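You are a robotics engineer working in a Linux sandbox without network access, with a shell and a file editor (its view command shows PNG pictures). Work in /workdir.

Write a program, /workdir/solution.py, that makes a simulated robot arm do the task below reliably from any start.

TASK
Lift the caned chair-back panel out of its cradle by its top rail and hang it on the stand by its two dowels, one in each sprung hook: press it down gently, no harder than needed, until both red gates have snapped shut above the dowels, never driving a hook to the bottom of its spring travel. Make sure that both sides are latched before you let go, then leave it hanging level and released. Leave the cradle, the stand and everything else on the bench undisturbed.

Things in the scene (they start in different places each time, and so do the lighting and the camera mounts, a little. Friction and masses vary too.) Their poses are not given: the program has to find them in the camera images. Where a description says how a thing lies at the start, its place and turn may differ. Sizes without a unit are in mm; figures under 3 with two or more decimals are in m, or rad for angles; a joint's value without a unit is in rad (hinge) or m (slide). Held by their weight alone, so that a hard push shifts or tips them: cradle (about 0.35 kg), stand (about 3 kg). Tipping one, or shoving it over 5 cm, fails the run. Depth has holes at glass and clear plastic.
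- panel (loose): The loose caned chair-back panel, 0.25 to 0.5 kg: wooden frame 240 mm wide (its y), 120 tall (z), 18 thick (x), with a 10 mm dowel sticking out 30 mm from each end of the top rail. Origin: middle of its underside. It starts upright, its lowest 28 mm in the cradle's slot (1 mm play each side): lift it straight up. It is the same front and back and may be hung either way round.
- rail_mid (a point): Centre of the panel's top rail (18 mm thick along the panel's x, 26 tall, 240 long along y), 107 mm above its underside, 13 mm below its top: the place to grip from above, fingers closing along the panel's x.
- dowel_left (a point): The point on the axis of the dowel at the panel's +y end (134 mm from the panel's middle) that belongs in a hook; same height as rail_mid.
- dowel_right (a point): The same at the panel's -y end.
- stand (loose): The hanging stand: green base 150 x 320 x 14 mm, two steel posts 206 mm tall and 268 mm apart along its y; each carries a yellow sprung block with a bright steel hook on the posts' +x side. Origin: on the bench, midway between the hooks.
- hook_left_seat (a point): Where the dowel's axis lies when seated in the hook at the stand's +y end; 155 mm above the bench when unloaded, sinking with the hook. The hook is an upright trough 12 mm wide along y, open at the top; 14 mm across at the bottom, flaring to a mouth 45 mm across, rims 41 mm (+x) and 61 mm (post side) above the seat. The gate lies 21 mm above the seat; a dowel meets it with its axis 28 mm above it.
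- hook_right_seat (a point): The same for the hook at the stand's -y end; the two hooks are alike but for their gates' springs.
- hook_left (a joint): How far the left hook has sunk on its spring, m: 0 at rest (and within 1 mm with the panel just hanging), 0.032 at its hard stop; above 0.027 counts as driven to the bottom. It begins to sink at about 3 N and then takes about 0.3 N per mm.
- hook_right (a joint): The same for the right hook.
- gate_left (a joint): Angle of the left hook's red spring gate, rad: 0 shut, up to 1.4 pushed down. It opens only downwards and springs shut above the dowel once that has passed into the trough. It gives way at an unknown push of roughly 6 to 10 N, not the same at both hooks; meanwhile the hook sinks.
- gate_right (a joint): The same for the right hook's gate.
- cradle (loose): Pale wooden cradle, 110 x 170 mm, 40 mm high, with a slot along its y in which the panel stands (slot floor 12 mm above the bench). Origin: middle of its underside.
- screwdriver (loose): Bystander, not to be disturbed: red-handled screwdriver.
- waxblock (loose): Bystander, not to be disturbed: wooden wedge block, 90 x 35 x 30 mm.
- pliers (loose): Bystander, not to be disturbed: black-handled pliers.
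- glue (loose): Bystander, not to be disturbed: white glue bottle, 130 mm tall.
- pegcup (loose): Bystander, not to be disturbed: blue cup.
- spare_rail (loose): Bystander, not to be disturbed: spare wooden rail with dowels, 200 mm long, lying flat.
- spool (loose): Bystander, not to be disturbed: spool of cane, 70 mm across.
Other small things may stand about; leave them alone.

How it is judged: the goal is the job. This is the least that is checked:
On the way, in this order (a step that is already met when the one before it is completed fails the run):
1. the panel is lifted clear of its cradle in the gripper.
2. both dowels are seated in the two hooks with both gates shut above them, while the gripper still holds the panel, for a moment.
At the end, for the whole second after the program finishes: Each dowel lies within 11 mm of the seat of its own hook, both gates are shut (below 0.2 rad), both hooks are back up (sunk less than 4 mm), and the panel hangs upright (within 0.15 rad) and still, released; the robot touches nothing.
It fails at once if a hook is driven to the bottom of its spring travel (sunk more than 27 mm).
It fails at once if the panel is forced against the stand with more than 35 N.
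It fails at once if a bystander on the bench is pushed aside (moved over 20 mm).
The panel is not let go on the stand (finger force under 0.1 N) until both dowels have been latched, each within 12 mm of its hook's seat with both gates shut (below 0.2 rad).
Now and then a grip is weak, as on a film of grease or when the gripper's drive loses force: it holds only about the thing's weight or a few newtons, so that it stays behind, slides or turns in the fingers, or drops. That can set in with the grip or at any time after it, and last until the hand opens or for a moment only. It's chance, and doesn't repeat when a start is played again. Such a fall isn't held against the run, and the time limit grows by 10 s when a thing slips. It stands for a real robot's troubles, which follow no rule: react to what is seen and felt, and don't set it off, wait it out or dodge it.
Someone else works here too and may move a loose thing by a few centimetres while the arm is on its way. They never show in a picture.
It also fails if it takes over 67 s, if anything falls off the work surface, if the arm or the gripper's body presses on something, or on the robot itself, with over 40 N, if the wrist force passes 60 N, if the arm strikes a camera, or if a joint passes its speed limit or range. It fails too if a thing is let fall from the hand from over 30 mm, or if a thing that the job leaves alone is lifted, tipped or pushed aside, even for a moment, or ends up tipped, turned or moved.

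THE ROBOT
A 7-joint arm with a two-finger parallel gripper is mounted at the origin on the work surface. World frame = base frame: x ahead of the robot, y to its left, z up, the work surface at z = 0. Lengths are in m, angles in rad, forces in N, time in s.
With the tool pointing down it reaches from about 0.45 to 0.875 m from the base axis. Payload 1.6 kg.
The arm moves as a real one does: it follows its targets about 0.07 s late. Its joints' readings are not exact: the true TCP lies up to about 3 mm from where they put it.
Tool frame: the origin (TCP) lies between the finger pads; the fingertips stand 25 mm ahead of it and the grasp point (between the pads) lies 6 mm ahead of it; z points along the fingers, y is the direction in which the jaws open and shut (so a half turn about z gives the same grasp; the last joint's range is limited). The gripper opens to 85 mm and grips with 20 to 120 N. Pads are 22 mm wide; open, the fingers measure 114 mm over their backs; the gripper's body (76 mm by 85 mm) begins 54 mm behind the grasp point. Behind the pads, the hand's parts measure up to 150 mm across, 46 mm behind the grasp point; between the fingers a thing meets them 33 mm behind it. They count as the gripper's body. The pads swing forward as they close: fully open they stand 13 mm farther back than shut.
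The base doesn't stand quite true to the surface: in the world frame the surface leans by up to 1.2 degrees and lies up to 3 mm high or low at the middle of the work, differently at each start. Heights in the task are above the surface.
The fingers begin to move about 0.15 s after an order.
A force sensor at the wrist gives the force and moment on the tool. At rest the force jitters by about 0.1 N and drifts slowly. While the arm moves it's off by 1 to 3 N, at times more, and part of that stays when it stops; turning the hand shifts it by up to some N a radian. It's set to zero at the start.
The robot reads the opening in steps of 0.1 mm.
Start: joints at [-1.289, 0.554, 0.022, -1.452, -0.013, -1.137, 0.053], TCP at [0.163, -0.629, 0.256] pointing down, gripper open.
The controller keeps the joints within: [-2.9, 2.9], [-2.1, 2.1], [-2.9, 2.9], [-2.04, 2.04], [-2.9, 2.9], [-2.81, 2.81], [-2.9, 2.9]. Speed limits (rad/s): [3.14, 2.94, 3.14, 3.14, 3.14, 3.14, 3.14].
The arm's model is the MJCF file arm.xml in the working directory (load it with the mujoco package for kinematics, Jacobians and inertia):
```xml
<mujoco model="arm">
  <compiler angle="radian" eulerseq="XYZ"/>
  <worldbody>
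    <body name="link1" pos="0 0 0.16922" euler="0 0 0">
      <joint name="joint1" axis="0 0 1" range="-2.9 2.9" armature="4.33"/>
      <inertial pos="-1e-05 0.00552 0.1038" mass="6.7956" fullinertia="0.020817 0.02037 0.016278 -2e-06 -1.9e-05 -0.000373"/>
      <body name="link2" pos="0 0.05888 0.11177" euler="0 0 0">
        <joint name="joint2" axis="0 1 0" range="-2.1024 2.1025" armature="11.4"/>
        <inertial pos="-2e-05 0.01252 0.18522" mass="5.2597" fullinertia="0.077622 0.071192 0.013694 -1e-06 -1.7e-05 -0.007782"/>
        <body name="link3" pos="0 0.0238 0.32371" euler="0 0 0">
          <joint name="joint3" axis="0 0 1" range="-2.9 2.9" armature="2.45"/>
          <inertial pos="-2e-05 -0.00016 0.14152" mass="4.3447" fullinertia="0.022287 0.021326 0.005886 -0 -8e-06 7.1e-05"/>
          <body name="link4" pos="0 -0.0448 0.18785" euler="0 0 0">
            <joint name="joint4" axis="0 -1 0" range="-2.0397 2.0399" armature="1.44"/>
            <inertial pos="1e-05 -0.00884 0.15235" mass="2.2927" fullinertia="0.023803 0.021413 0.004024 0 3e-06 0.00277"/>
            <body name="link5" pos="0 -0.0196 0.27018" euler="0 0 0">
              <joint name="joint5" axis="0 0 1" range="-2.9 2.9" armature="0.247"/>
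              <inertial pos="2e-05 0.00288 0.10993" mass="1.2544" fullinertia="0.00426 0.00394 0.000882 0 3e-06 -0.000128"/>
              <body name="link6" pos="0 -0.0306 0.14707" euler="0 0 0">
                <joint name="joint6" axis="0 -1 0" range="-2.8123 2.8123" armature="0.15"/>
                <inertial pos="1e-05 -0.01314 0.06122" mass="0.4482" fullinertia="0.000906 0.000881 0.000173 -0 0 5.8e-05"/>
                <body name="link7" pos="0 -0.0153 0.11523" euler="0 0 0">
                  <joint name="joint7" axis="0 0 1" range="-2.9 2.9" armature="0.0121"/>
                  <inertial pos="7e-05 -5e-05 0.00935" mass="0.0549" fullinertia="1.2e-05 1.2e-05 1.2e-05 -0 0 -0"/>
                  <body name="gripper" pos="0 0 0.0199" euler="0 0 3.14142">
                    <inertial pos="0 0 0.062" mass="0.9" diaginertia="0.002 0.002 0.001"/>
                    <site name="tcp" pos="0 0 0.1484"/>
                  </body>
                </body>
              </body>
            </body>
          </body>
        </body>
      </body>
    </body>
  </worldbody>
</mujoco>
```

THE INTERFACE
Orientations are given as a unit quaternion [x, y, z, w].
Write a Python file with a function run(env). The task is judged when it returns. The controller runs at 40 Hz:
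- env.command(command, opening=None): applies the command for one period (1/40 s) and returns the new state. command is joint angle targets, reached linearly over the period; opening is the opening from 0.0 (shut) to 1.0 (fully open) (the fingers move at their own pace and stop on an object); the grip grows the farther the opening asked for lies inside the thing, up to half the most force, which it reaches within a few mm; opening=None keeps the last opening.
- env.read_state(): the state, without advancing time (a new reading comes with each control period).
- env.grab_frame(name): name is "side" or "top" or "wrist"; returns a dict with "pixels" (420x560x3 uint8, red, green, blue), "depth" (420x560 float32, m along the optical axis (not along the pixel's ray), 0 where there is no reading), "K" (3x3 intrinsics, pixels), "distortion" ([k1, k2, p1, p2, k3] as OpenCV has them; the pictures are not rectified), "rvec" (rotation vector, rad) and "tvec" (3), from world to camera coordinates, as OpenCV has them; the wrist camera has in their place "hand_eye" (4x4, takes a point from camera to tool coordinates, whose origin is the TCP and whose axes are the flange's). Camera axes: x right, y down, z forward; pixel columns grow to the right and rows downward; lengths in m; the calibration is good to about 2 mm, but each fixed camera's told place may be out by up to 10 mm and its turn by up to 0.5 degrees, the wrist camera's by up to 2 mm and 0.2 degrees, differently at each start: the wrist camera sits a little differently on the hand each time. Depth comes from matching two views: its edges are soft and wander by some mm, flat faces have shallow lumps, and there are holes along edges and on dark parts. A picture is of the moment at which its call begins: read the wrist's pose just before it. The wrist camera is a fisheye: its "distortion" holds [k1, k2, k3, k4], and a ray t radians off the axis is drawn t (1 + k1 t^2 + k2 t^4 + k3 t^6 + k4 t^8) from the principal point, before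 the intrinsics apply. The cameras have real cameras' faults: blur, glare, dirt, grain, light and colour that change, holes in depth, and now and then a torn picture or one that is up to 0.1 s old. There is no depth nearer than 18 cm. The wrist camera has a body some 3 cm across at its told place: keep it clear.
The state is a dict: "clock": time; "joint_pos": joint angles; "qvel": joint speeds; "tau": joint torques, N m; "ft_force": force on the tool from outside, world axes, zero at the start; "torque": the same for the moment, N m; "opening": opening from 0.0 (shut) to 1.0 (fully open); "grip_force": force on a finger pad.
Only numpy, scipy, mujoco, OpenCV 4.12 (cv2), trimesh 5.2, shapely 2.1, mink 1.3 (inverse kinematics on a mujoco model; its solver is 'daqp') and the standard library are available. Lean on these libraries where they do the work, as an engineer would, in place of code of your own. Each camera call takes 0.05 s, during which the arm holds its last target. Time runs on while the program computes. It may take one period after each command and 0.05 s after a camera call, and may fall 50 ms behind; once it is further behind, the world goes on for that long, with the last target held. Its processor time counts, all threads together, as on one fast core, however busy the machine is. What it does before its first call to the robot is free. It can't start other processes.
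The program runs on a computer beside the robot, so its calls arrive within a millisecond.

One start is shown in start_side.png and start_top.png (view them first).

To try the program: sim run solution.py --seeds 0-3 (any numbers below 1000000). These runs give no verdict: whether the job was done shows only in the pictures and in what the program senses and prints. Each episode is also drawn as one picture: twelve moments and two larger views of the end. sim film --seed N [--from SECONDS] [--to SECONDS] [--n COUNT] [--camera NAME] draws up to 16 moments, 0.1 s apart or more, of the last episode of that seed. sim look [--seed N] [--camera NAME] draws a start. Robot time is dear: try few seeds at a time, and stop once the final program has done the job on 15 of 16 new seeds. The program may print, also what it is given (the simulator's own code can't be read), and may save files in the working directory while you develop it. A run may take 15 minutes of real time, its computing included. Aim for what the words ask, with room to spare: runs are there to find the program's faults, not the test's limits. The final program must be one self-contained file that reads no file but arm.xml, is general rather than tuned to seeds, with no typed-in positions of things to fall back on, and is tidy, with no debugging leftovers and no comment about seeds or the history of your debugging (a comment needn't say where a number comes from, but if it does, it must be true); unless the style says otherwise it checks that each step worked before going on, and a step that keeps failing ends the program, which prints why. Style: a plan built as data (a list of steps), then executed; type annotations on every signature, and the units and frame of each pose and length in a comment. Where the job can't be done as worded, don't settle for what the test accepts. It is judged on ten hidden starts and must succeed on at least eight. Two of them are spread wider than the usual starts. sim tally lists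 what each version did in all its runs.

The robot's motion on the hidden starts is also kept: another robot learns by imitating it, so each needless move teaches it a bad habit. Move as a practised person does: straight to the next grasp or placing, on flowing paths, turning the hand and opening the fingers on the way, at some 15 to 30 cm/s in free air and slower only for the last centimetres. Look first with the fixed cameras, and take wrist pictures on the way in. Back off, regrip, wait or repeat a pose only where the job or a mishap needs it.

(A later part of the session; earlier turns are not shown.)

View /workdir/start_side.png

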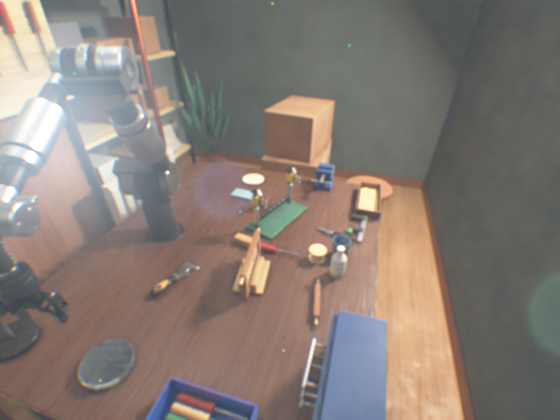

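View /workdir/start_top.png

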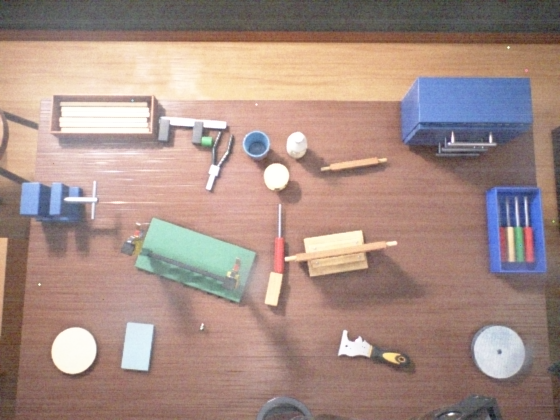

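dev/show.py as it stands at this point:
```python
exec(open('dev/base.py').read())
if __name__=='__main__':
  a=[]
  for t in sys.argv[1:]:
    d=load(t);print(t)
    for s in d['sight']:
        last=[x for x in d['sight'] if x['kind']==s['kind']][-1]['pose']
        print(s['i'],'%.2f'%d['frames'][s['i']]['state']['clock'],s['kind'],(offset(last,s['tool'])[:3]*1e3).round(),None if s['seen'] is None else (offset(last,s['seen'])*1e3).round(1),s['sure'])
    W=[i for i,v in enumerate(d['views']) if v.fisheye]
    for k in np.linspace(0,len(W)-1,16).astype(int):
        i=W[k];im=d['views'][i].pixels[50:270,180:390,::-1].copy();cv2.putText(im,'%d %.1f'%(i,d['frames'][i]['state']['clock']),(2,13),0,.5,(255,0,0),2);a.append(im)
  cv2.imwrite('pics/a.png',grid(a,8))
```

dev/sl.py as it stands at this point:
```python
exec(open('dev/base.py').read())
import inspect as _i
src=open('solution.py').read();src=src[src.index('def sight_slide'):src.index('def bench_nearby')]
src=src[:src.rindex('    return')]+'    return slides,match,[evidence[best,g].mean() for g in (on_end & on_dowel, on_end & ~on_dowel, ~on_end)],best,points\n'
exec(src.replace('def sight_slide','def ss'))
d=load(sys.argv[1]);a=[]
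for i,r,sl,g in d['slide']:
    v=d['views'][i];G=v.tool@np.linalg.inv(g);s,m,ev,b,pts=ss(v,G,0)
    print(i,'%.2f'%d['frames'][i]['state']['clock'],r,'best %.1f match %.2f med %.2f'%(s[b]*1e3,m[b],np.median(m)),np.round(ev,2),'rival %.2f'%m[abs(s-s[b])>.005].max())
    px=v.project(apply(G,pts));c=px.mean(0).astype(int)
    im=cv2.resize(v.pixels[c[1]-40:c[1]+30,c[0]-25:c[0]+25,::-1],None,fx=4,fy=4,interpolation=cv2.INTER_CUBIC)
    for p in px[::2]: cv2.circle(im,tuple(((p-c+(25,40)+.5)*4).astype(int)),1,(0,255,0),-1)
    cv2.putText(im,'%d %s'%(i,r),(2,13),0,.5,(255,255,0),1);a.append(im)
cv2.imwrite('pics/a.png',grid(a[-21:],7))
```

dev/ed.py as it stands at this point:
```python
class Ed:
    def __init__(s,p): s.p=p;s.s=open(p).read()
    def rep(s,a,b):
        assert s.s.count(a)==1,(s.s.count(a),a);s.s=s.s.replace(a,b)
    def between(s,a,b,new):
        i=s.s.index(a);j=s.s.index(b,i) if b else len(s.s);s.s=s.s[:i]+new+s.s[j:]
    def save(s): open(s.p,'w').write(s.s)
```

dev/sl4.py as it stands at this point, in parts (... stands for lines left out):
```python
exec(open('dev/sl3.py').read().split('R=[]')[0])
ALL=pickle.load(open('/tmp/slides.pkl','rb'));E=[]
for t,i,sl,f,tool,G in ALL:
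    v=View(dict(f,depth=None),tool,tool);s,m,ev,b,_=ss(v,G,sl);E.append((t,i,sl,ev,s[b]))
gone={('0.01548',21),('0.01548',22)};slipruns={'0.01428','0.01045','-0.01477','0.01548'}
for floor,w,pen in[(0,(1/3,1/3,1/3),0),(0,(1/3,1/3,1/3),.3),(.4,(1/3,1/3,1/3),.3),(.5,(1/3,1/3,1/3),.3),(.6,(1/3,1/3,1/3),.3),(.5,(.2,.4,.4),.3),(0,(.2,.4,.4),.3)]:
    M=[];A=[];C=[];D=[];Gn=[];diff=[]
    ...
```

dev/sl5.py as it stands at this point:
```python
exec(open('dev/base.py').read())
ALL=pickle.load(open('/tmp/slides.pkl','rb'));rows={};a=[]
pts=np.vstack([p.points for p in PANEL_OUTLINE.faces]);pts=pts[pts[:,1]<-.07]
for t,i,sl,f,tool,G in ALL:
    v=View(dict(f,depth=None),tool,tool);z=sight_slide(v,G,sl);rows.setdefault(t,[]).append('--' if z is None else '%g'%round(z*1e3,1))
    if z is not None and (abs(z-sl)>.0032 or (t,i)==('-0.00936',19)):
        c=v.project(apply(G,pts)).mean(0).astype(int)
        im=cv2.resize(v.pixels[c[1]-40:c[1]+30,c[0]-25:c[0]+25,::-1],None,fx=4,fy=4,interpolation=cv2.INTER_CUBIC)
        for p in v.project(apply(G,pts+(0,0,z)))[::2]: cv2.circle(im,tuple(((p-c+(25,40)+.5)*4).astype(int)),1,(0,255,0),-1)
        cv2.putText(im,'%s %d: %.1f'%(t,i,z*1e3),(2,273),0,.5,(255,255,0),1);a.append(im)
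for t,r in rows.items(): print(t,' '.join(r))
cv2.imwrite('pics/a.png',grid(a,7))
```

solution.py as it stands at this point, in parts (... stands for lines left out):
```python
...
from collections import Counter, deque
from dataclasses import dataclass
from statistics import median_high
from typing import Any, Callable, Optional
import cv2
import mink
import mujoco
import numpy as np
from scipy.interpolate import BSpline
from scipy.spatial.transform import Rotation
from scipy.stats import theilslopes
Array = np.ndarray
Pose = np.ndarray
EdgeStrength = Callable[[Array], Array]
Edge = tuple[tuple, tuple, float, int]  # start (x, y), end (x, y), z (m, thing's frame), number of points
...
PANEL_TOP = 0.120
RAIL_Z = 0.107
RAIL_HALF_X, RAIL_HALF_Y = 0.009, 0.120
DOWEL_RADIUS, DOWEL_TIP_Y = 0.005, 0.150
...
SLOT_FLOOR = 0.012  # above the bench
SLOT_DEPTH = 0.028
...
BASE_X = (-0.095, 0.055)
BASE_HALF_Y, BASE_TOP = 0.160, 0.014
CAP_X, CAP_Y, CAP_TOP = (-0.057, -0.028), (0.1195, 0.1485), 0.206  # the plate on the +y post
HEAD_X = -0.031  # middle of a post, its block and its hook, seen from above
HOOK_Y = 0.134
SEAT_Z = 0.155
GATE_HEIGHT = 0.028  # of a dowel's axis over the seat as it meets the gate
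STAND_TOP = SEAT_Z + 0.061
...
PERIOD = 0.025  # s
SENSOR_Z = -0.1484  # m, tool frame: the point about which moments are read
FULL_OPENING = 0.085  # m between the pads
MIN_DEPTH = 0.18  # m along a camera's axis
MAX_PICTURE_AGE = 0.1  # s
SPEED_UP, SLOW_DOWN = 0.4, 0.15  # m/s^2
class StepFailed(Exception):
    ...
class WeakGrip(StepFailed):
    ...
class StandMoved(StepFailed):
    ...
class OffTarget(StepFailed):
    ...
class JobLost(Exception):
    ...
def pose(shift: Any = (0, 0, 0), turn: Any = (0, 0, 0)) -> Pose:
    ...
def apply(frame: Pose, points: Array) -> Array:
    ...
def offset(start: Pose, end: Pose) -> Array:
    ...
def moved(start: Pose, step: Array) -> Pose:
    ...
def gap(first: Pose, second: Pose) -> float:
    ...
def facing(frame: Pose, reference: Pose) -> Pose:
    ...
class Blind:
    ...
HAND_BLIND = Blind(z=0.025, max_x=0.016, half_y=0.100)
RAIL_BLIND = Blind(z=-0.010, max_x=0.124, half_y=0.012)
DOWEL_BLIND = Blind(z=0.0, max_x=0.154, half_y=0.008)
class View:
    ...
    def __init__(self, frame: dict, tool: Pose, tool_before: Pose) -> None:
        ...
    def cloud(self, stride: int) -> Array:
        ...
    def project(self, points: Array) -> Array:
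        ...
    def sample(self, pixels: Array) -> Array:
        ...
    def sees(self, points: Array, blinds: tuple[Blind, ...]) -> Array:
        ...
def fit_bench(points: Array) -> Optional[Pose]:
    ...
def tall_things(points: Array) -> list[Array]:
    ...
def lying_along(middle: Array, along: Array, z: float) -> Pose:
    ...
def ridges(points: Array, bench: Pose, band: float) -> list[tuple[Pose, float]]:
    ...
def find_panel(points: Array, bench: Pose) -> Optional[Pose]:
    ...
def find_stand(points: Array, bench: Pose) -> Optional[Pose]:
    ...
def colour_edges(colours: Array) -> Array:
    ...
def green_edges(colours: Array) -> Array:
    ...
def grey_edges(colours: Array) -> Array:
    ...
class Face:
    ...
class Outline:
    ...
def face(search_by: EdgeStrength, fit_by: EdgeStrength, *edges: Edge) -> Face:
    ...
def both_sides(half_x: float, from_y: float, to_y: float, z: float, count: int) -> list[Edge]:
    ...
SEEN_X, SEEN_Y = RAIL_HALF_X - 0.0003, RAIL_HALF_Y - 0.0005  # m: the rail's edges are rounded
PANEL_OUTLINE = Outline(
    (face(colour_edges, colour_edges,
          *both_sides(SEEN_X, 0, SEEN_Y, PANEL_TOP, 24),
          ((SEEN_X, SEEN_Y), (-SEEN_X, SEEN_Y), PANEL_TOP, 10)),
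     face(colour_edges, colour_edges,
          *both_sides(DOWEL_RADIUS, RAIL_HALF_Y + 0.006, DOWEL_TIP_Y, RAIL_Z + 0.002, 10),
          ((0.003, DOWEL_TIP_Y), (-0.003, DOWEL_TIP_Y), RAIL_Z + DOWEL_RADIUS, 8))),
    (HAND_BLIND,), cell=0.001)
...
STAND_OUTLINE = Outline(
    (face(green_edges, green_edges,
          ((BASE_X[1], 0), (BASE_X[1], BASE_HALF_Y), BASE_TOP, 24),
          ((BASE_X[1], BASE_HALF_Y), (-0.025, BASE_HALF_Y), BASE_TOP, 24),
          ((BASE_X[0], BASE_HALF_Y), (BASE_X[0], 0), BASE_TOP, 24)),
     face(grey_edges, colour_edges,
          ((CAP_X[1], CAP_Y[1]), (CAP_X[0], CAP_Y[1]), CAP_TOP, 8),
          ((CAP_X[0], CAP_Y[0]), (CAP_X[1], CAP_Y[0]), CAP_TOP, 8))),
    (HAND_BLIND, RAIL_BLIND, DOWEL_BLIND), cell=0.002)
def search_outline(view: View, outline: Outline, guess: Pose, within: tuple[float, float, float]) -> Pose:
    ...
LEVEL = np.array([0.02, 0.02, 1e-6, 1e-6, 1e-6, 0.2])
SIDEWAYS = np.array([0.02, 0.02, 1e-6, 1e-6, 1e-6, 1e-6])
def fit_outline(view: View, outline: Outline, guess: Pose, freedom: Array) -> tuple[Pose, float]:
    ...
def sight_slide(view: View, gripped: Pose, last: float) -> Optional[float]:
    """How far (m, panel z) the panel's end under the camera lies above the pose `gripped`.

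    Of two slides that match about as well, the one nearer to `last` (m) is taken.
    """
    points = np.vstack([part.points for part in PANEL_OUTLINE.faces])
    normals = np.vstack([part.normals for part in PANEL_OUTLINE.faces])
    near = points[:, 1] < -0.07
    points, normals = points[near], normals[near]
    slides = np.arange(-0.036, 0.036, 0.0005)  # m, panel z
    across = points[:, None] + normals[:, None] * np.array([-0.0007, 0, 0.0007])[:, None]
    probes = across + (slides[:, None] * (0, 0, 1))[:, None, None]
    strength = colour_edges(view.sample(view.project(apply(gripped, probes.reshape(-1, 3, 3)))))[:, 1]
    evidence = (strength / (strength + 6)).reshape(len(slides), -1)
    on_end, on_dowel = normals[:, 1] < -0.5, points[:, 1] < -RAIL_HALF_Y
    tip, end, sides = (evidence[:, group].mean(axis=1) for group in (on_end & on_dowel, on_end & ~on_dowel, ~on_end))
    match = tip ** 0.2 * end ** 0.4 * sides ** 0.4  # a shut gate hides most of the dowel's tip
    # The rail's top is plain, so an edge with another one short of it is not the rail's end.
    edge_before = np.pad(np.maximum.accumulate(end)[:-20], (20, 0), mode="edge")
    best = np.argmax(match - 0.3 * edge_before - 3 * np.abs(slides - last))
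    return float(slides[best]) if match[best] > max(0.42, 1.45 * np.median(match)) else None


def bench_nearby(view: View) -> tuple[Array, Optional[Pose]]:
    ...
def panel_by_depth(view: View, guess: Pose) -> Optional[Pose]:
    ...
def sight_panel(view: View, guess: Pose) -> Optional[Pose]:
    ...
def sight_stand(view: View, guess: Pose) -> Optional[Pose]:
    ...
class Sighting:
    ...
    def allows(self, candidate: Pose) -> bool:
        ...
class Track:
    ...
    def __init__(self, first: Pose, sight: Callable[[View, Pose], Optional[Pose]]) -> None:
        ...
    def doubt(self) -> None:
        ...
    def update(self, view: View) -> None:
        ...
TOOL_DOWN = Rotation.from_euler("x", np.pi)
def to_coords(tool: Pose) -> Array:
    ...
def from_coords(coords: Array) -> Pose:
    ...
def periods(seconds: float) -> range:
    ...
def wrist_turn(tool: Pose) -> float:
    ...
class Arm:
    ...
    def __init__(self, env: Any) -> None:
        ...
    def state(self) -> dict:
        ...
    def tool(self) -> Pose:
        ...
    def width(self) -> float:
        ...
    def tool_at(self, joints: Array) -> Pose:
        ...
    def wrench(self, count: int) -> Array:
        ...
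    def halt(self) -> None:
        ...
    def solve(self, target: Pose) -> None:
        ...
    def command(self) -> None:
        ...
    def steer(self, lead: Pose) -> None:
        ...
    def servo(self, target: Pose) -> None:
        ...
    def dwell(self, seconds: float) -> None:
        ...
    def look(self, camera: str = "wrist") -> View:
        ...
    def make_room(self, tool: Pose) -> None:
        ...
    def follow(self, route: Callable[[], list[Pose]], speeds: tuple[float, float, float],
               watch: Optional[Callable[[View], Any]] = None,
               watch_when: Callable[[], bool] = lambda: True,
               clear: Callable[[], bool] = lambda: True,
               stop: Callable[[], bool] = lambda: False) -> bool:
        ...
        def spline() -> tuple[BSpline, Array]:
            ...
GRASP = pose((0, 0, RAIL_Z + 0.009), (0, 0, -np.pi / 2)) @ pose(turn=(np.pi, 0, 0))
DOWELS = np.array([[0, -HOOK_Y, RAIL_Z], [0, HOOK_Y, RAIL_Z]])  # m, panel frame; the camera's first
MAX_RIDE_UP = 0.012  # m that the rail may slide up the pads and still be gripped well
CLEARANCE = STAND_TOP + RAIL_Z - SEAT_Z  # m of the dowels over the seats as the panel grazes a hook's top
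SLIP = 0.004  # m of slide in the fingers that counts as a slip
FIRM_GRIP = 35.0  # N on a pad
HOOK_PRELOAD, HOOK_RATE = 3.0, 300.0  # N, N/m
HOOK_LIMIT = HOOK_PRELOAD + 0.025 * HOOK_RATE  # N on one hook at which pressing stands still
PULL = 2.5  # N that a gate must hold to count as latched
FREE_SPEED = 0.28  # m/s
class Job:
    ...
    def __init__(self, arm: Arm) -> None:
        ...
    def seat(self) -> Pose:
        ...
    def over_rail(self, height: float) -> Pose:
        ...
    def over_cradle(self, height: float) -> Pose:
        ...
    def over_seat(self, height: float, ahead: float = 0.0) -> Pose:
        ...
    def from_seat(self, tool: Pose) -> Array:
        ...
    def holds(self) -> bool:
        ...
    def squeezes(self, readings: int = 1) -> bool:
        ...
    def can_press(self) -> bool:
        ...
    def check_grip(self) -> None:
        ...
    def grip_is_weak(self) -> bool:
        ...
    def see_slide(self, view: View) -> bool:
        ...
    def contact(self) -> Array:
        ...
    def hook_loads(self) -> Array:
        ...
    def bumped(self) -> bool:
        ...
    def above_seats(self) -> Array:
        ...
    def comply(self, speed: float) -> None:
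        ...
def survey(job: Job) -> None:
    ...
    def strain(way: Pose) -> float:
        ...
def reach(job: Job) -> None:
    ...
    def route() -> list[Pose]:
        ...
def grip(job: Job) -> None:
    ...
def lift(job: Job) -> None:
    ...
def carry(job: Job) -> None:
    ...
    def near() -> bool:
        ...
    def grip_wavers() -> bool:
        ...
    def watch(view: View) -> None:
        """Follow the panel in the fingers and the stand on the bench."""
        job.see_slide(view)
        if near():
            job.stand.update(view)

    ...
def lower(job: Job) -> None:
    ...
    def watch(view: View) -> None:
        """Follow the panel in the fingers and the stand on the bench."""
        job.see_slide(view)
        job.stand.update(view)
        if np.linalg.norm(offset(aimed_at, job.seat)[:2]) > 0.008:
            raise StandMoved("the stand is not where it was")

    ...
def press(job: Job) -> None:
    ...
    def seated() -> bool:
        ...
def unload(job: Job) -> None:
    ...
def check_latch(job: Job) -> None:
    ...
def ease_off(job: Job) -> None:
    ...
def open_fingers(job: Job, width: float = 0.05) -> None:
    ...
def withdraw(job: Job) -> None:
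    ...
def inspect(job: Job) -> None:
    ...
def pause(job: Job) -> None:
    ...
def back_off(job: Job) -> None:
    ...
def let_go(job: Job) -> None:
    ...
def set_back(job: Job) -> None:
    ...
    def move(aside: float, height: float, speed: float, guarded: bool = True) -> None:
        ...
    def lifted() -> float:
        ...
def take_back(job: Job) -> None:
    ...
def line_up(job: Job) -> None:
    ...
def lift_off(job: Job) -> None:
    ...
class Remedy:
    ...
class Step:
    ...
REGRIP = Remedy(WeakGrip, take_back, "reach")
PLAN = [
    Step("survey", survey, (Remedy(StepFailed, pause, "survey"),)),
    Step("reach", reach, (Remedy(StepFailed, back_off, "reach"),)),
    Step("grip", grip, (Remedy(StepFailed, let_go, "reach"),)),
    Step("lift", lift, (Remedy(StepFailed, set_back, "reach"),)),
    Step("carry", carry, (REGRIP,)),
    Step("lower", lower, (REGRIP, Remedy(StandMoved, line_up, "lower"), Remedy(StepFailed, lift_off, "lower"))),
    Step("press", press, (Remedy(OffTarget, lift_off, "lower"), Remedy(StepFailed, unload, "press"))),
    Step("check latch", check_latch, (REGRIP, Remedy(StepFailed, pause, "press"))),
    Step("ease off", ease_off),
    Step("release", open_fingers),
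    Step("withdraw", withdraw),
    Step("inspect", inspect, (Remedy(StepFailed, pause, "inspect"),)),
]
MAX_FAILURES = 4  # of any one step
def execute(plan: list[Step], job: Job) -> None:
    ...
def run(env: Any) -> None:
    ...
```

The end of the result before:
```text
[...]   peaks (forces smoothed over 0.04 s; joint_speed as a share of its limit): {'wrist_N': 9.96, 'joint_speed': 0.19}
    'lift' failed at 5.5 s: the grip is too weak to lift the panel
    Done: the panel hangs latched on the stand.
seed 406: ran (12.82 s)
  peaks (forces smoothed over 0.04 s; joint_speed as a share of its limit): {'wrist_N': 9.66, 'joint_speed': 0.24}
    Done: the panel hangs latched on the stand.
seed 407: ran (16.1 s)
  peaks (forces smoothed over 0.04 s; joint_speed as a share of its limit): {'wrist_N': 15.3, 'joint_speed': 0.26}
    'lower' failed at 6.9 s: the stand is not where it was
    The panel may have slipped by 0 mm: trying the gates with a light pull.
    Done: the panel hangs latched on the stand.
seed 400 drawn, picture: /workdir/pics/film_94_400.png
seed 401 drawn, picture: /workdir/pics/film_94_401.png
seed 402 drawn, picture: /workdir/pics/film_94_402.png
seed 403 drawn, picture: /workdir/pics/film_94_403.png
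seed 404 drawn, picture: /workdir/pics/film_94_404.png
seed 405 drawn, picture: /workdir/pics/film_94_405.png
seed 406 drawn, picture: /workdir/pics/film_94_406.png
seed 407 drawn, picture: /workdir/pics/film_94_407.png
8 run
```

```bash
cd /workdir && cat solution.py dev/wrap.py > dev/try.py; sim run dev/try.py --seeds 400,407 | grep -v -e drawn -e printed | tee /tmp/o.txt; n=0; for TAG in $(grep -o 'tag [-0-9.]*' /tmp/o.txt | cut -d' ' -f2); do python dev/show.py $TAG | grep stand; python dev/sl.py $TAG; n=$((n+1)); cp pics/a.png pics/b$n.png; done; python -c "
import cv2,numpy as np
cv2.imwrite('pics/a.png',np.vstack([cv2.imread('pics/b%d.png'%i)[-560:] for i in(1,2)]))"
```

View /workdir/pics/a.png

```text
seed 400: ran (16.6 s)
  peaks (forces smoothed over 0.04 s; joint_speed as a share of its limit): {'wrist_N': 18.61, 'joint_speed': 0.21}
    The panel may have slipped by 0 mm: trying the gates with a light pull.
    Done: the panel hangs latched on the stand.
    tag 0.04863 grip 4.5 lift 5.2 carry 6.0 lower 7.9 press 9.2 check 11.2 ease  12.8 relea 13.7 withd 14.0 inspe 15.2
    peak [7.  5.7] end h [-2.   1.9] xyz/yaw [ 0.6  0.1 -0.1  2.3] inhand [-2.5 -0.3] blind 5 slip True 0
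seed 407: ran (16.2 s)
  peaks (forces smoothed over 0.04 s; joint_speed as a share of its limit): {'wrist_N': 15.3, 'joint_speed': 0.26}
    'lower' failed at 6.9 s: the stand is not where it was
    The panel may have slipped by 0 mm: trying the gates with a light pull.
    Done: the panel hangs latched on the stand.
    tag 0.03545 grip 2.8 lift 3.5 carry 4.3 lower 6.9 lower 7.4 press 8.7 check 10.8 ease  12.4 relea 13.3 withd 13.6 inspe 14.8
    peak [6.7 5.8] end h [-1.5  1. ] xyz/yaw [ 1.3  0.2 -0.3 -0. ] inhand [-0.6  0.6] blind 6 slip True 0
2 run
9 7.58 sight_stand [ 23.  86. 373.] [-0.4 -0.1 -0.2  0.2 -0.   1.4] False
10 7.85 sight_stand [  9.  38. 367.] [-0.1 -0.7 -0.2  0.2 -0.1 -1.5] True
11 8.12 sight_stand [  1.   4. 350.] [ 0.2 -0.5 -0.1  0.2  0.1 -0.3] True
12 8.40 sight_stand [  0.   1. 310.] [ 0.3 -0.2 -0.  -0.2  0.3 -1.4] True
13 8.68 sight_stand [ -0.   1. 267.] [-0.2 -0.1  0.3  0.   0.2  1.1] True
14 8.95 sight_stand [  0.   2. 231.] [ 0.   0.1  0.4 -0.  -0.1 -0.1] True
7 5.45 True best -0.5 match 0.49 med 0.09 [0.47 0.39 0.61] rival 0.34
8 5.72 True best 0.0 match 0.54 med 0.12 [0.48 0.44 0.69] rival 0.34
9 7.58 True best -0.5 match 0.57 med 0.19 [0.67 0.45 0.67] rival 0.37
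10 7.85 True best -0.5 match 0.49 med 0.13 [0.57 0.36 0.61] rival 0.28
11 8.12 True best -0.5 match 0.53 med 0.14 [0.73 0.37 0.65] rival 0.33
12 8.40 True best -0.5 match 0.50 med 0.12 [0.69 0.35 0.61] rival 0.27
13 8.68 True best -0.5 match 0.59 med 0.10 [0.77 0.43 0.71] rival 0.38
14 8.95 True best -0.5 match 0.54 med 0.08 [0.7  0.4  0.65] rival 0.34
15 10.35 True best -0.5 match 0.63 med 0.13 [0.76 0.51 0.71] rival 0.32
16 10.55 True best 0.0 match 0.45 med 0.09 [0.44 0.38 0.53] rival 0.23
17 10.68 True best 2.0 match 0.55 med 0.10 [0.6  0.49 0.6 ] rival 0.27
18 10.93 True best -0.5 match 0.49 med 0.14 [0.46 0.55 0.46] rival 0.34
19 11.07 False best -2.0 match 0.39 med 0.17 [0.06 0.66 0.56] rival 0.40
20 11.15 False best 0.5 match 0.37 med 0.17 [0.1  0.48 0.56] rival 0.38
21 11.22 False best -2.5 match 0.37 med 0.17 [0.06 0.63 0.54] rival 0.39
22 11.65 False best 3.5 match 0.38 med 0.15 [0.28 0.32 0.55] rival 0.32
23 11.70 False best 0.5 match 0.37 med 0.15 [0.13 0.43 0.55] rival 0.37
9 6.53 sight_stand [ 17. -92. 373.] [  0.  -16.6  -0.3  -0.4  -1.   -1.6] False
10 6.80 sight_stand [  8. -49. 366.] [-0.5 -2.3 -0.   0.2 -0.6  0.1] False
11 6.92 sight_stand [  2. -36. 361.] [-0.1 -0.9 -0.1 -0.  -0.9  0.1] True
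12 7.45 sight_stand [ -1.  -1. 347.] [-0.3 -0.6 -0.  -0.8 -0.2  2.5] True
13 7.72 sight_stand [ -1.   0. 338.] [-0.1 -0.9 -0.  -0.2 -0.   1.9] True
14 8.00 sight_stand [ -1.   0. 294.] [-0.1 -0.3  0.1  0.2 -0.4  0.8] True
15 8.28 sight_stand [ -2.   0. 252.] [ 0.1  0.2  0.1 -0.6 -0.1 -1.3] True
16 8.55 sight_stand [ -1.   1. 221.] [-0.   0.1  0.2  0.3  0.1  0.2] True
7 3.75 True best 0.5 match 0.71 med 0.37 [0.84 0.66 0.71] rival 0.48
8 4.03 True best 1.0 match 0.63 med 0.34 [0.76 0.52 0.68] rival 0.43
9 6.53 True best 1.0 match 0.60 med 0.39 [0.76 0.49 0.66] rival 0.46
10 6.80 True best 1.0 match 0.64 med 0.37 [0.73 0.6  0.65] rival 0.45
11 6.92 True best 0.0 match 0.60 med 0.37 [0.77 0.46 0.69] rival 0.51
12 7.45 True best 1.0 match 0.59 med 0.38 [0.78 0.45 0.68] rival 0.53
13 7.72 True best 0.5 match 0.62 med 0.40 [0.82 0.49 0.69] rival 0.51
14 8.00 False best 1.0 match 0.55 med 0.39 [0.57 0.42 0.69] rival 0.49
15 8.28 False best 0.5 match 0.59 med 0.41 [0.82 0.43 0.69] rival 0.50
16 8.55 True best 0.5 match 0.65 med 0.42 [0.85 0.49 0.75] rival 0.57
17 9.85 True best 0.5 match 0.74 med 0.46 [0.84 0.68 0.75] rival 0.59
18 10.07 True best 0.5 match 0.69 med 0.44 [0.82 0.64 0.7 ] rival 0.54
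19 10.18 True best 2.5 match 0.66 med 0.45 [0.83 0.58 0.66] rival 0.54
20 10.30 False best 1.5 match 0.67 med 0.47 [0.79 0.67 0.61] rival 0.60
21 10.38 True best 1.0 match 0.72 med 0.49 [0.8  0.74 0.66] rival 0.62
22 10.65 False best 1.0 match 0.71 med 0.50 [0.73 0.74 0.67] rival 0.64
23 10.72 False best 1.5 match 0.69 med 0.49 [0.74 0.68 0.66] rival 0.61
24 10.80 False best 1.0 match 0.72 med 0.50 [0.68 0.78 0.67] rival 0.62
25 11.15 True best 1.5 match 0.73 med 0.50 [0.87 0.77 0.63] rival 0.63
26 11.20 True best 0.5 match 0.71 med 0.48 [0.79 0.73 0.65] rival 0.60
```

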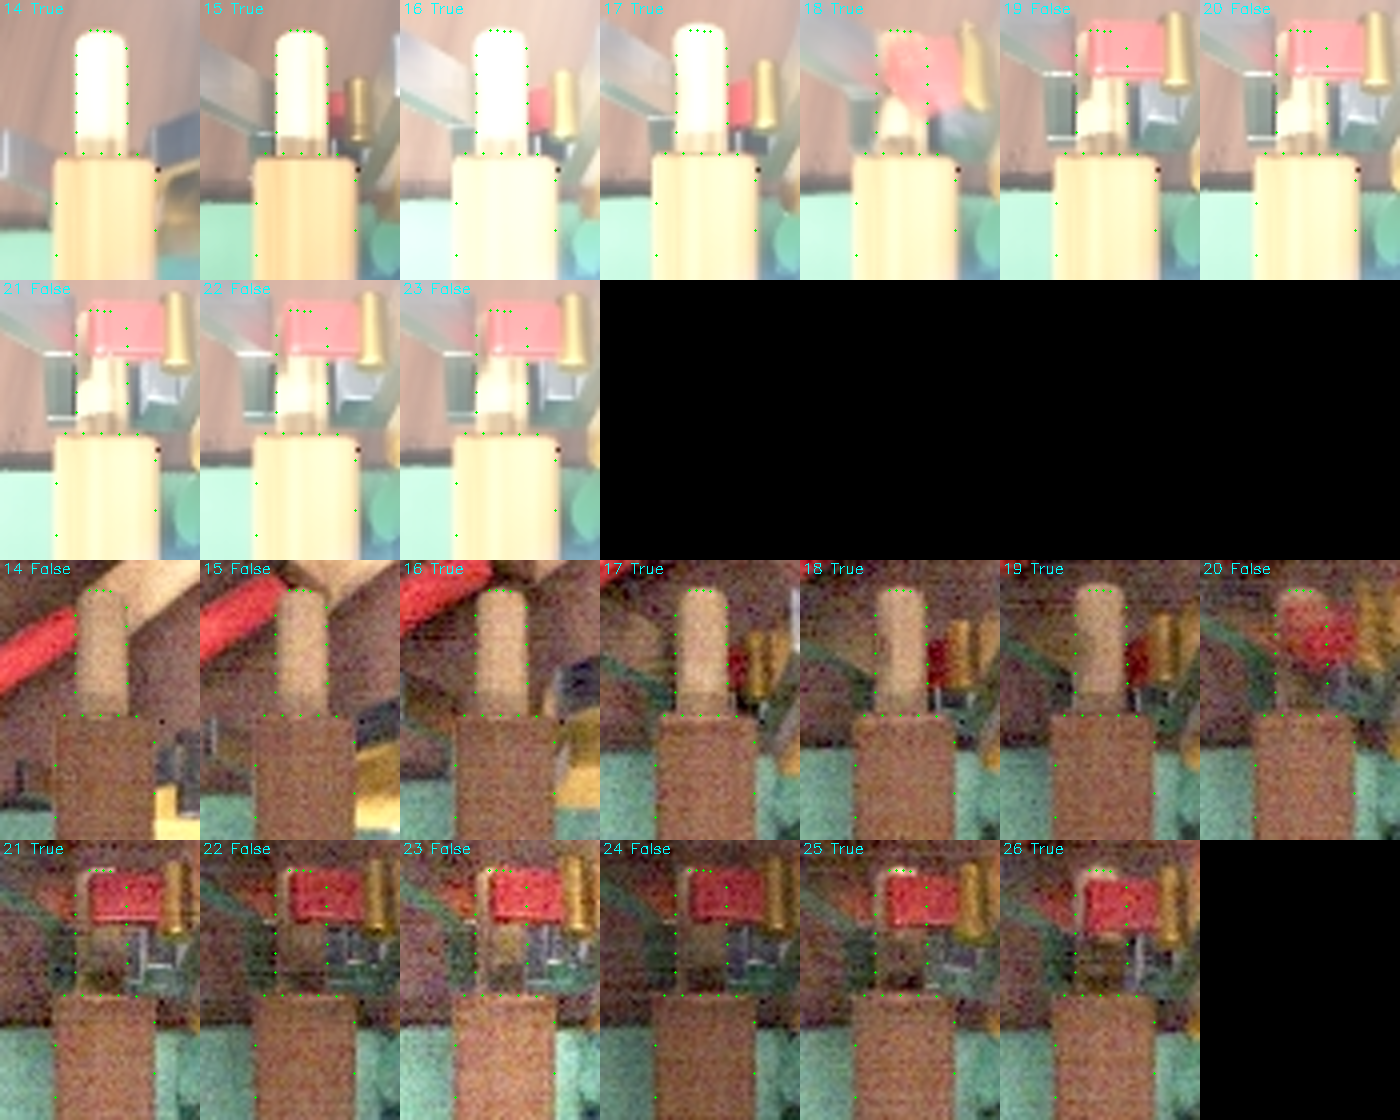

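```bash
cd /workdir && cat > dev/e8.py <<'EOF'
import sys; sys.path.insert(0,'dev')
from ed import Ed
e=Ed('solution.py')
e.rep("match = tip ** 0.2 * end ** 0.4 * sides ** 0.4  # a shut gate hides most of the dowel's tip","match = np.maximum(tip, 0.25) ** 0.2 * end ** 0.4 * sides ** 0.4  # a shut gate may hide the dowel's tip")
e.rep("match[best] > max(0.42, 1.45 * np.median(match))","match[best] > np.median(match) + 0.14")
e.rep('''        """Follow the panel in the fingers and the stand on the bench."""
        job.see_slide(view)
        job.stand.update(view)
        if np.linalg''','''        """Follow the panel in the fingers, and the stand for as long as the panel is above its hooks."""
        nonlocal aimed_at
        job.see_slide(view)
        job.stand.update(view)
        if job.from_seat(arm.lead)[2] > CLEARANCE + 0.01:
            aimed_at = job.seat
        elif np.linalg''')
e.save()
EOF
python dev/e8.py; awk 'length>120' solution.py; python dev/sl3.py >/dev/null; python dev/sl5.py; cat > dev/sl6.py <<'EOF'
exec(open('dev/sl3.py').read().split('R=[]')[0])
X=[]
for t,i,sl,f,tool,G in pickle.load(open('/tmp/slides.pkl','rb')):
    s,m,ev,b,_=ss(View(dict(f,depth=None),tool,tool),G,sl);X.append((round(float(m[b]-np.median(m)),3),t,i))
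print(len(X),sorted(X)[:12])
EOF
python dev/sl6.py; sim film --seed 404 --from 7.8 --to 12.3 --n 16 --camera wrist
```

```text
0.00755 1.5 1.5 -1.5 -1.5 1.5 -1.5 -1.5 -1.5 0.5 0.5 0 2 -1.5
0.03023 1 1 0.5 0.5 0.5 -1.5 -1.5 -1.5 -1.5 -1.5 -1 0.5 -1 -1
-0.01777 -1 -1.5 -1.5 -1 -1 -1 -1 1 1 1 1 0.5 2.5 2 2 2
-0.00936 0 0 -0.5 0.5 0.5 0.5 0.5 0.5 0.5 1 1 2 3 2 2
0.02193 0 0 -1.5 0.5 1 0 0 0 2 0 0 4 2 1.5
0.00086 0 0 -1.5 0.5 0 0 0 0 0 0 0.5 1.5 0.5 2 2
0.00798 -0.5 1 -0.5 -0.5 -0.5 -0.5 -0.5 0 0 0 0 0.5 1 1 2 0.5
0.02122 -0.5 -0.5 0.5 0 0 0 0 0 0 2 0.5 1 2 0 -0.5
0.02392 0.5 0.5 1.5 0 0 -0.5 -1 -0.5 0 0.5 1 1 0 0
0.02671 -0.5 -0.5 -0.5 0 0 -0.5 -0.5 -0.5 -0.5 -0.5 0 0.5 0.5 -0.5 0
-0.01047 0.5 0.5 0 0.5 0.5 0.5 0 0 0.5 -2 0.5 1.5 1.5 0 -0.5 0.5 0.5
-0.01919 -1 -0.5 -1 -1 -1 -1 -0.5 -0.5 -0.5 -0.5 0 0 1 0 0
0.01177 0 -0.5 0 -0.5 -0.5 -0.5 -0.5 0 0 -0.5 -0.5 -0.5 0 0 1.5 0.5 0
0.01629 0 1.5 0.5 0 0 2 0.5 0.5 0 -0.5 -1.5 -1 0.5 -0.5
0.00211 0 0 0.5 0 0 0 -0.5 -0.5 0 0 -0.5 -1 -2 -1 -1.5
-0.01477 -0.5 0 0 -0.5 -0.5 -0.5 0 0 0 0.5 1.5 2.5 4.5 5 5.5
0.01045 -0.5 1 0 0 0 0.5 0.5 0 0.5 0.5 9.5 18.5 21 20 20 19 19 18 19 18
0.01428 0 0.5 -1.5 -1 -1.5 -1 -1 -1.5 -1 3 15.5 15 15.5 15 15 15 15.5 15.5 14 15 15 0.5 0 0.5 0 0.5 0 0 0 0 0.5 1.5 1 0 1
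0.01548 -0.5 -4.5 -4.5 -0.5 -0.5 -0.5 -0.5 0.5 -- -- 0 0.5 -1.5 -1.5 -0.5 -0.5 -1.5 -0.5 -1 -0.5 0 -0.5 -1.5
0.02939 0.5 0 0 2 2 1.5 0 1.5 1.5 1.5 2 1 1.5 2.5 2 0 0 0 0 0 -0.5 -1.5
-0.00572 0 0 0.5 0.5 0.5 0.5 0.5 0.5 0.5 1 0.5 1 2 -0.5 0
0.03545 0.5 1 1 1 0 1 0.5 1 0.5 0.5 0.5 0.5 2.5 1.5 1 1 1.5 1 1.5 0.5
0.04863 -0.5 0 -0.5 -0.5 -0.5 -0.5 -0.5 -0.5 -0.5 0 2 -0.5 -2 -2 -2 -2 -2
392 [(0.069, '0.01548', 22), (0.106, '0.01548', 21), (0.151, '-0.01047', 23), (0.153, '0.03545', 14), (0.18, '0.00086', 19), (0.18, '0.03545', 15), (0.185, '0.00755', 19), (0.187, '0.02193', 11), (0.188, '0.02193', 12), (0.19, '-0.00936', 19), (0.197, '0.01428', 34), (0.197, '0.03545', 20)]
picture: /workdir/pics/part_5_404.png
```

View /workdir/pics/part_5_404.png

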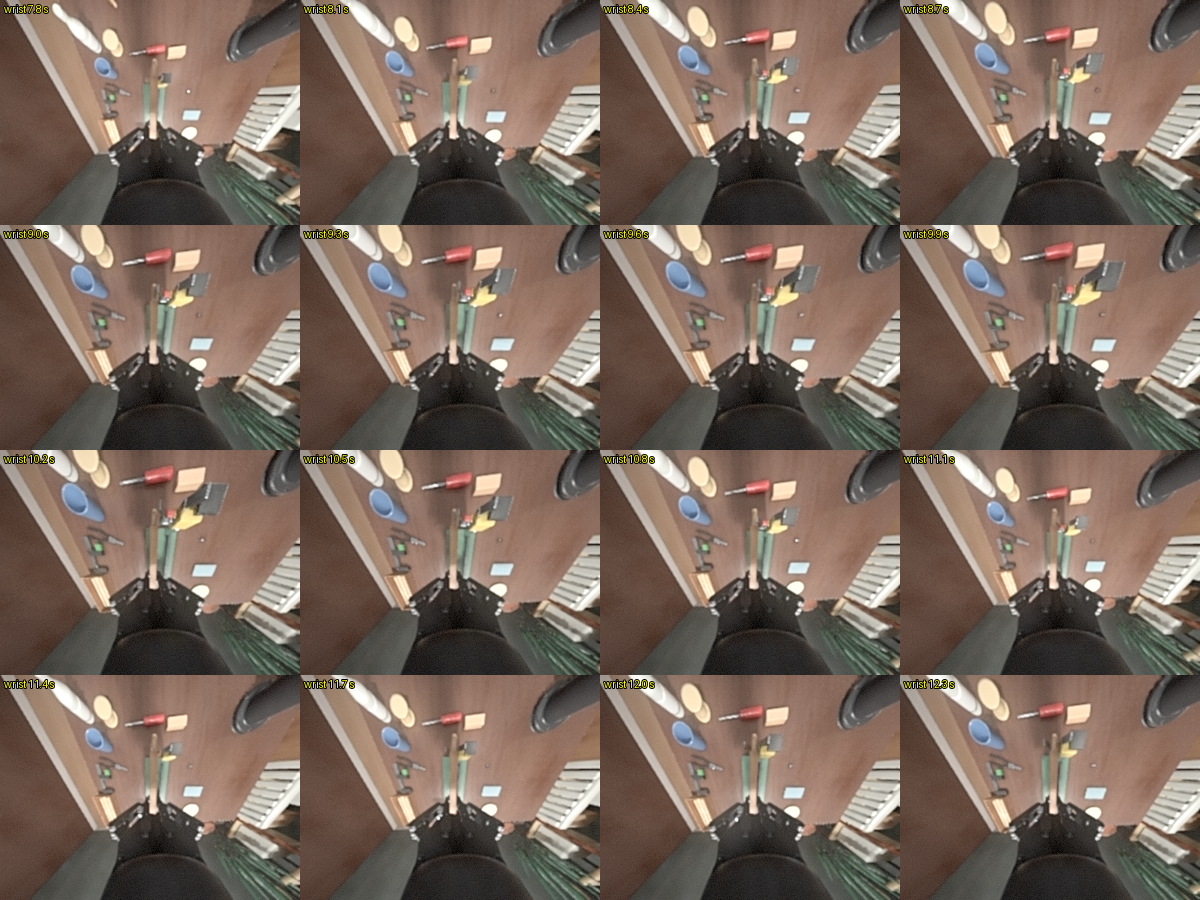

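```bash
cd /workdir && sed -i 's/np.median(match) + 0.14/np.median(match) + 0.13/' solution.py && md5sum solution.py && sim run solution.py --seeds 500-507 | grep -v -e printed
```

```text
65ec9fe89d90d45b8c615a113afd162f  solution.py
seed 500: ran (16.77 s)
  peaks (forces smoothed over 0.04 s; joint_speed as a share of its limit): {'wrist_N': 8.47, 'joint_speed': 0.19}; upsets: ['stand was moved 22 mm at 10.1 s']
    'lower' failed at 10.3 s: the panel touched the stand too high up
    Done: the panel hangs latched on the stand.
seed 501: ran (13.85 s, 0.05 s of it while the program computed)
  peaks (forces smoothed over 0.04 s; joint_speed as a share of its limit): {'wrist_N': 9.26, 'joint_speed': 0.23}
    Done: the panel hangs latched on the stand.
seed 502: ran (15.69 s, 0.07 s of it while the program computed)
  peaks (forces smoothed over 0.04 s; joint_speed as a share of its limit): {'wrist_N': 9.01, 'joint_speed': 0.25}; upsets: ['stand was moved 20 mm at 9.5 s']
    'lower' failed at 9.8 s: the stand is not where it was
    Done: the panel hangs latched on the stand.
seed 503: ran (13.1 s, 0.05 s of it while the program computed)
  peaks (forces smoothed over 0.04 s; joint_speed as a share of its limit): {'wrist_N': 8.65, 'joint_speed': 0.29}
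    Done: the panel hangs latched on the stand.
seed 504: ran (14.27 s)
  peaks (forces smoothed over 0.04 s; joint_speed as a share of its limit): {'wrist_N': 8.47, 'joint_speed': 0.22}
    Done: the panel hangs latched on the stand.
seed 505: ran (12.72 s, 0.05 s of it while the program computed)
  peaks (forces smoothed over 0.04 s; joint_speed as a share of its limit): {'wrist_N': 8.44, 'joint_speed': 0.28}
    Done: the panel hangs latched on the stand.
seed 506: ran (18.35 s)
  peaks (forces smoothed over 0.04 s; joint_speed as a share of its limit): {'wrist_N': 14.26, 'joint_speed': 0.23}; upsets: ['stand was moved 34 mm at 9.2 s']
    'lower' failed at 9.4 s: the stand is not where it was
    The panel may have slipped by 0 mm: trying the gates with a light pull.
    Done: the panel hangs latched on the stand.
seed 507: ran (12.95 s)
  peaks (forces smoothed over 0.04 s; joint_speed as a share of its limit): {'wrist_N': 10.16, 'joint_speed': 0.24}
    Done: the panel hangs latched on the stand.
seed 500 drawn, picture: /workdir/pics/film_104_500.png
seed 501 drawn, picture: /workdir/pics/film_104_501.png
seed 502 drawn, picture: /workdir/pics/film_104_502.png
seed 503 drawn, picture: /workdir/pics/film_104_503.png
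seed 504 drawn, picture: /workdir/pics/film_104_504.png
seed 505 drawn, picture: /workdir/pics/film_104_505.png
seed 506 drawn, picture: /workdir/pics/film_104_506.png
seed 507 drawn, picture: /workdir/pics/film_104_507.png
8 run
```

```bash
cd /workdir && md5sum solution.py && sim run solution.py --seeds 508-515 | grep -v -e printed
```

```text
65ec9fe89d90d45b8c615a113afd162f  solution.py
seed 508: ran (13.62 s)
  peaks (forces smoothed over 0.04 s; joint_speed as a share of its limit): {'wrist_N': 11.69, 'joint_speed': 0.23}
    Done: the panel hangs latched on the stand.
seed 509: ran (14.8 s)
  peaks (forces smoothed over 0.04 s; joint_speed as a share of its limit): {'wrist_N': 9.01, 'joint_speed': 0.19}
    Done: the panel hangs latched on the stand.
seed 510: ran (12.87 s)
  peaks (forces smoothed over 0.04 s; joint_speed as a share of its limit): {'wrist_N': 9.92, 'joint_speed': 0.23}
    Done: the panel hangs latched on the stand.
seed 511: ran (14.22 s)
  peaks (forces smoothed over 0.04 s; joint_speed as a share of its limit): {'wrist_N': 9.56, 'joint_speed': 0.2}
    Done: the panel hangs latched on the stand.
seed 512: ran (14.52 s)
  peaks (forces smoothed over 0.04 s; joint_speed as a share of its limit): {'wrist_N': 10.06, 'joint_speed': 0.19}
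    Done: the panel hangs latched on the stand.
seed 513: ran (14.77 s)
  peaks (forces smoothed over 0.04 s; joint_speed as a share of its limit): {'wrist_N': 8.91, 'joint_speed': 0.22}
    Done: the panel hangs latched on the stand.
seed 514: ran (13.15 s)
  peaks (forces smoothed over 0.04 s; joint_speed as a share of its limit): {'wrist_N': 11.0, 'joint_speed': 0.26}
    Done: the panel hangs latched on the stand.
seed 515: ran (14.72 s)
  peaks (forces smoothed over 0.04 s; joint_speed as a share of its limit): {'wrist_N': 9.83, 'joint_speed': 0.18}
    Done: the panel hangs latched on the stand.
seed 508 drawn, picture: /workdir/pics/film_112_508.png
seed 509 drawn, picture: /workdir/pics/film_112_509.png
seed 510 drawn, picture: /workdir/pics/film_112_510.png
seed 511 drawn, picture: /workdir/pics/film_112_511.png
seed 512 drawn, picture: /workdir/pics/film_112_512.png
seed 513 drawn, picture: /workdir/pics/film_112_513.png
seed 514 drawn, picture: /workdir/pics/film_112_514.png
seed 515 drawn, picture: /workdir/pics/film_112_515.png
8 run
```

```bash
cd /workdir && python - <<'EOF'
import cv2,numpy as np,glob
W=[];T=[]
for s in range(500,516):
    im=cv2.imread(glob.glob(f'pics/film_*_{s}.png')[0])
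    w=cv2.resize(im[800:970,255:365],None,fx=1.8,fy=1.8,interpolation=cv2.INTER_CUBIC);cv2.putText(w,str(s),(2,15),0,.6,(255,255,0),2);W.append(w)
    t=cv2.resize(im[735:1095,610:1200],(396,242),interpolation=cv2.INTER_AREA);cv2.putText(t,str(s),(2,15),0,.6,(255,255,0),2);T.append(t)
cv2.imwrite('pics/a.png',np.vstack([np.hstack(W[:8]),np.hstack(W[8:])]+[np.hstack(T[i:i+4]) for i in range(0,16,4)]))
EOF
sim tally | tail -40; md5sum solution.py; wc -l solution.py; grep -n -i -e seed -e debug -e 'open(' solution.py
```

View /workdir/pics/a.png

```text
versions 1-14: 54 runs
version 15, dev/try.py: 3 runs, on seeds 4-6; peak wrist force 20 N, highest fall 1 mm, largest shift of a thing to be left alone 0 mm
version 16, solution.py: 8 runs, on seeds 100-107; peak wrist force 45 N, highest fall 0 mm, largest shift of a thing to be left alone 0 mm
version 17, dev/try.py: 1 runs, on seeds 101; peak wrist force 15 N, highest fall 0 mm, largest shift of a thing to be left alone 0 mm
version 18, dev/try.py: 1 runs, on seeds 101; peak wrist force 10 N, highest fall 18 mm, largest shift of a thing to be left alone 0 mm
version 19, solution.py: 8 runs, on seeds 200-207; peak wrist force 11 N, highest fall 0 mm, largest shift of a thing to be left alone 0 mm
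version 20, dev/try.py: 1 runs, on seeds 206; peak wrist force 14 N, highest fall 0 mm, largest shift of a thing to be left alone 0 mm
version 21, dev/try.py: 1 runs, on seeds 206; peak wrist force 12 N, highest fall 0 mm, largest shift of a thing to be left alone 0 mm
version 22, solution.py: 8 runs, on seeds 300-307; peak wrist force 24 N, highest fall 0 mm, largest shift of a thing to be left alone 0 mm
version 23, dev/try.py: 1 runs, on seeds 305; peak wrist force 8 N, highest fall 0 mm, largest shift of a thing to be left alone 0 mm
version 24, solution.py: 8 runs, on seeds 400-407; peak wrist force 18 N, highest fall 0 mm, largest shift of a thing to be left alone 0 mm
version 25, dev/try.py: 2 runs, on seeds 400,407; peak wrist force 19 N, highest fall 0 mm, largest shift of a thing to be left alone 0 mm
version 26, solution.py as it stands: 16 runs, on seeds 500-515; peak wrist force 14 N, highest fall 0 mm, largest shift of a thing to be left alone 0 mm
65ec9fe89d90d45b8c615a113afd162f  solution.py
1211 solution.py
```

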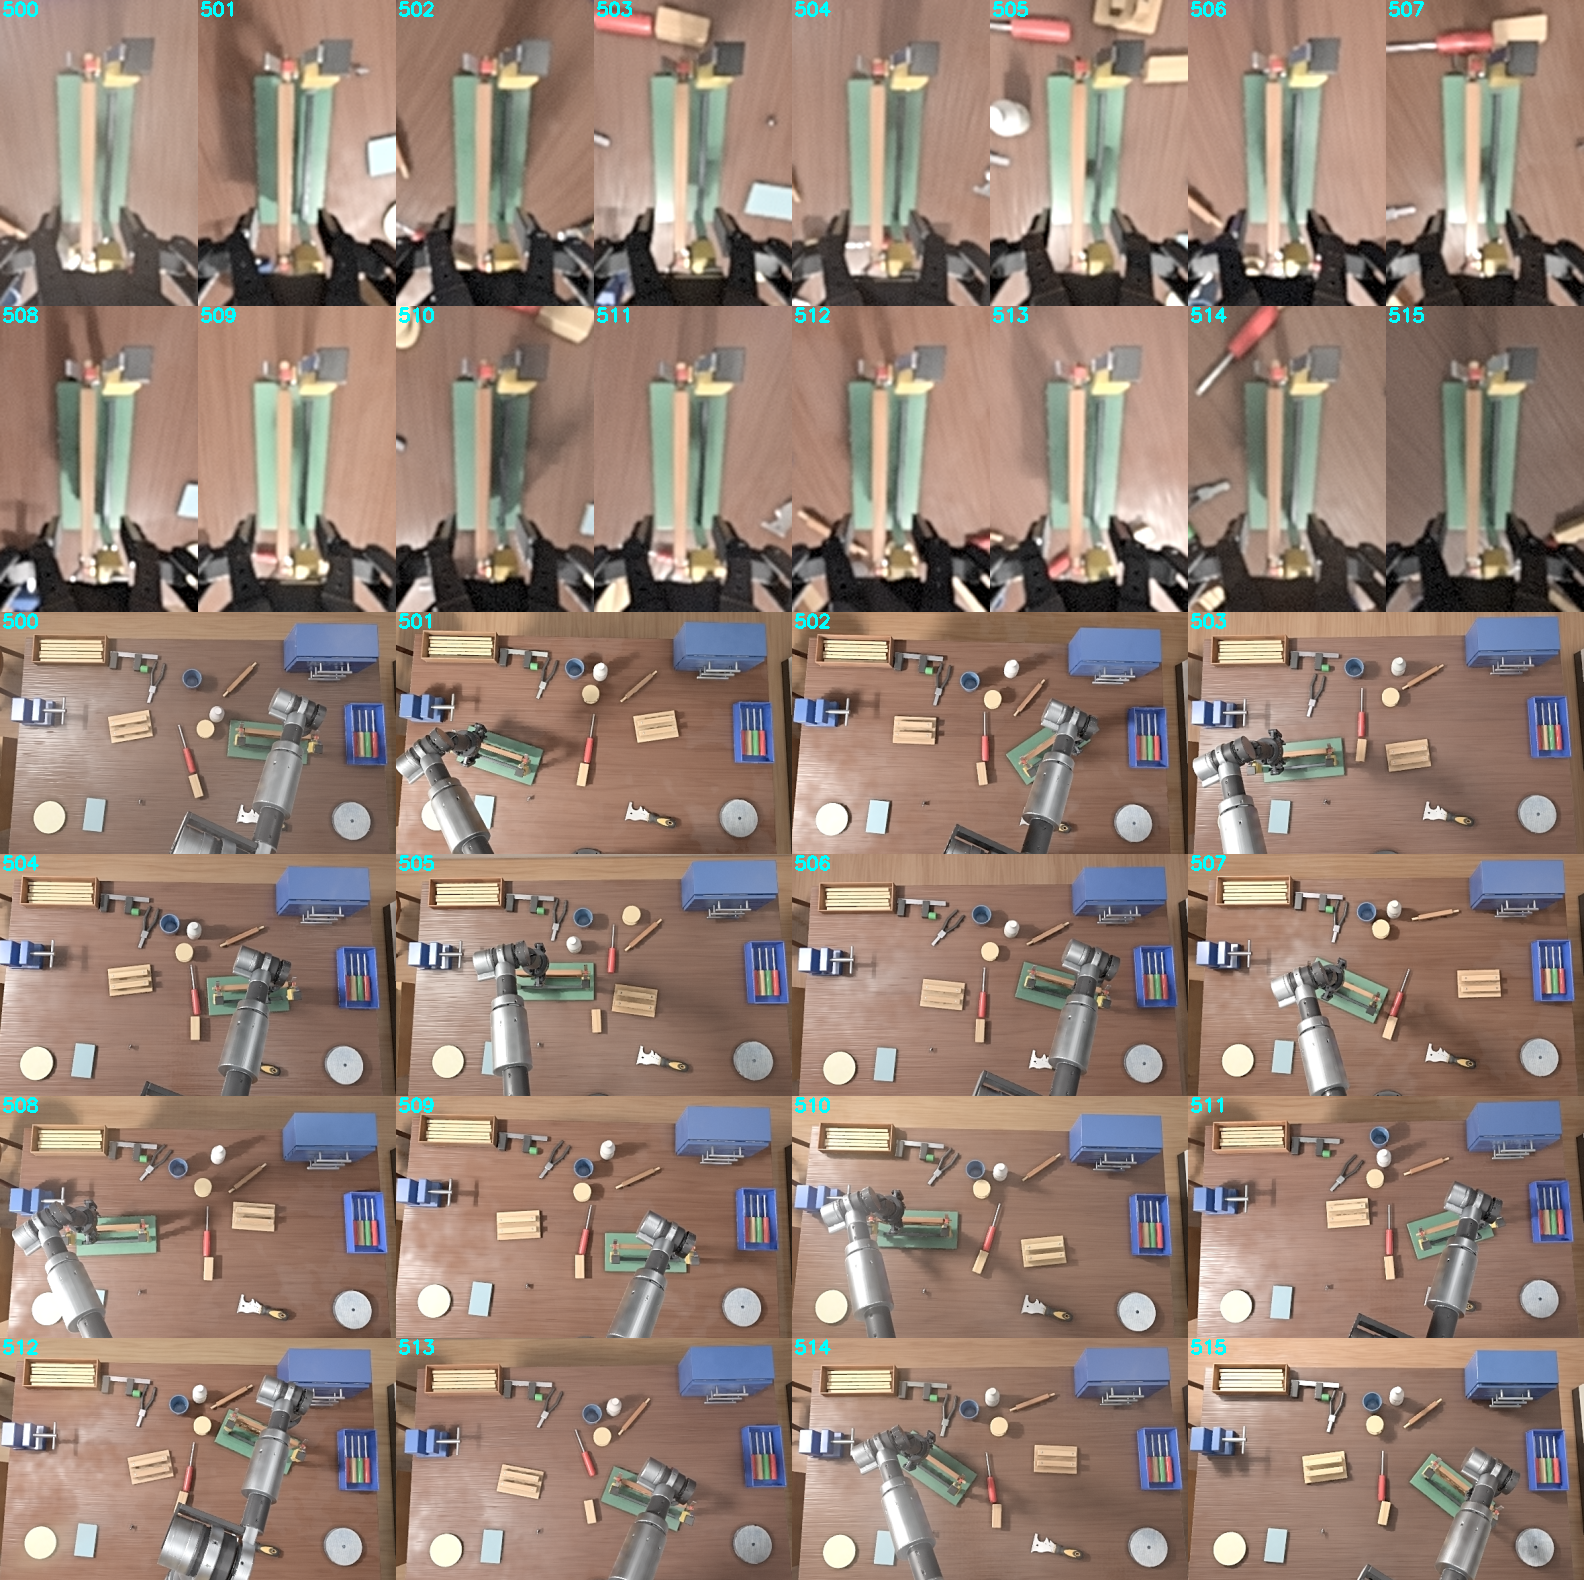

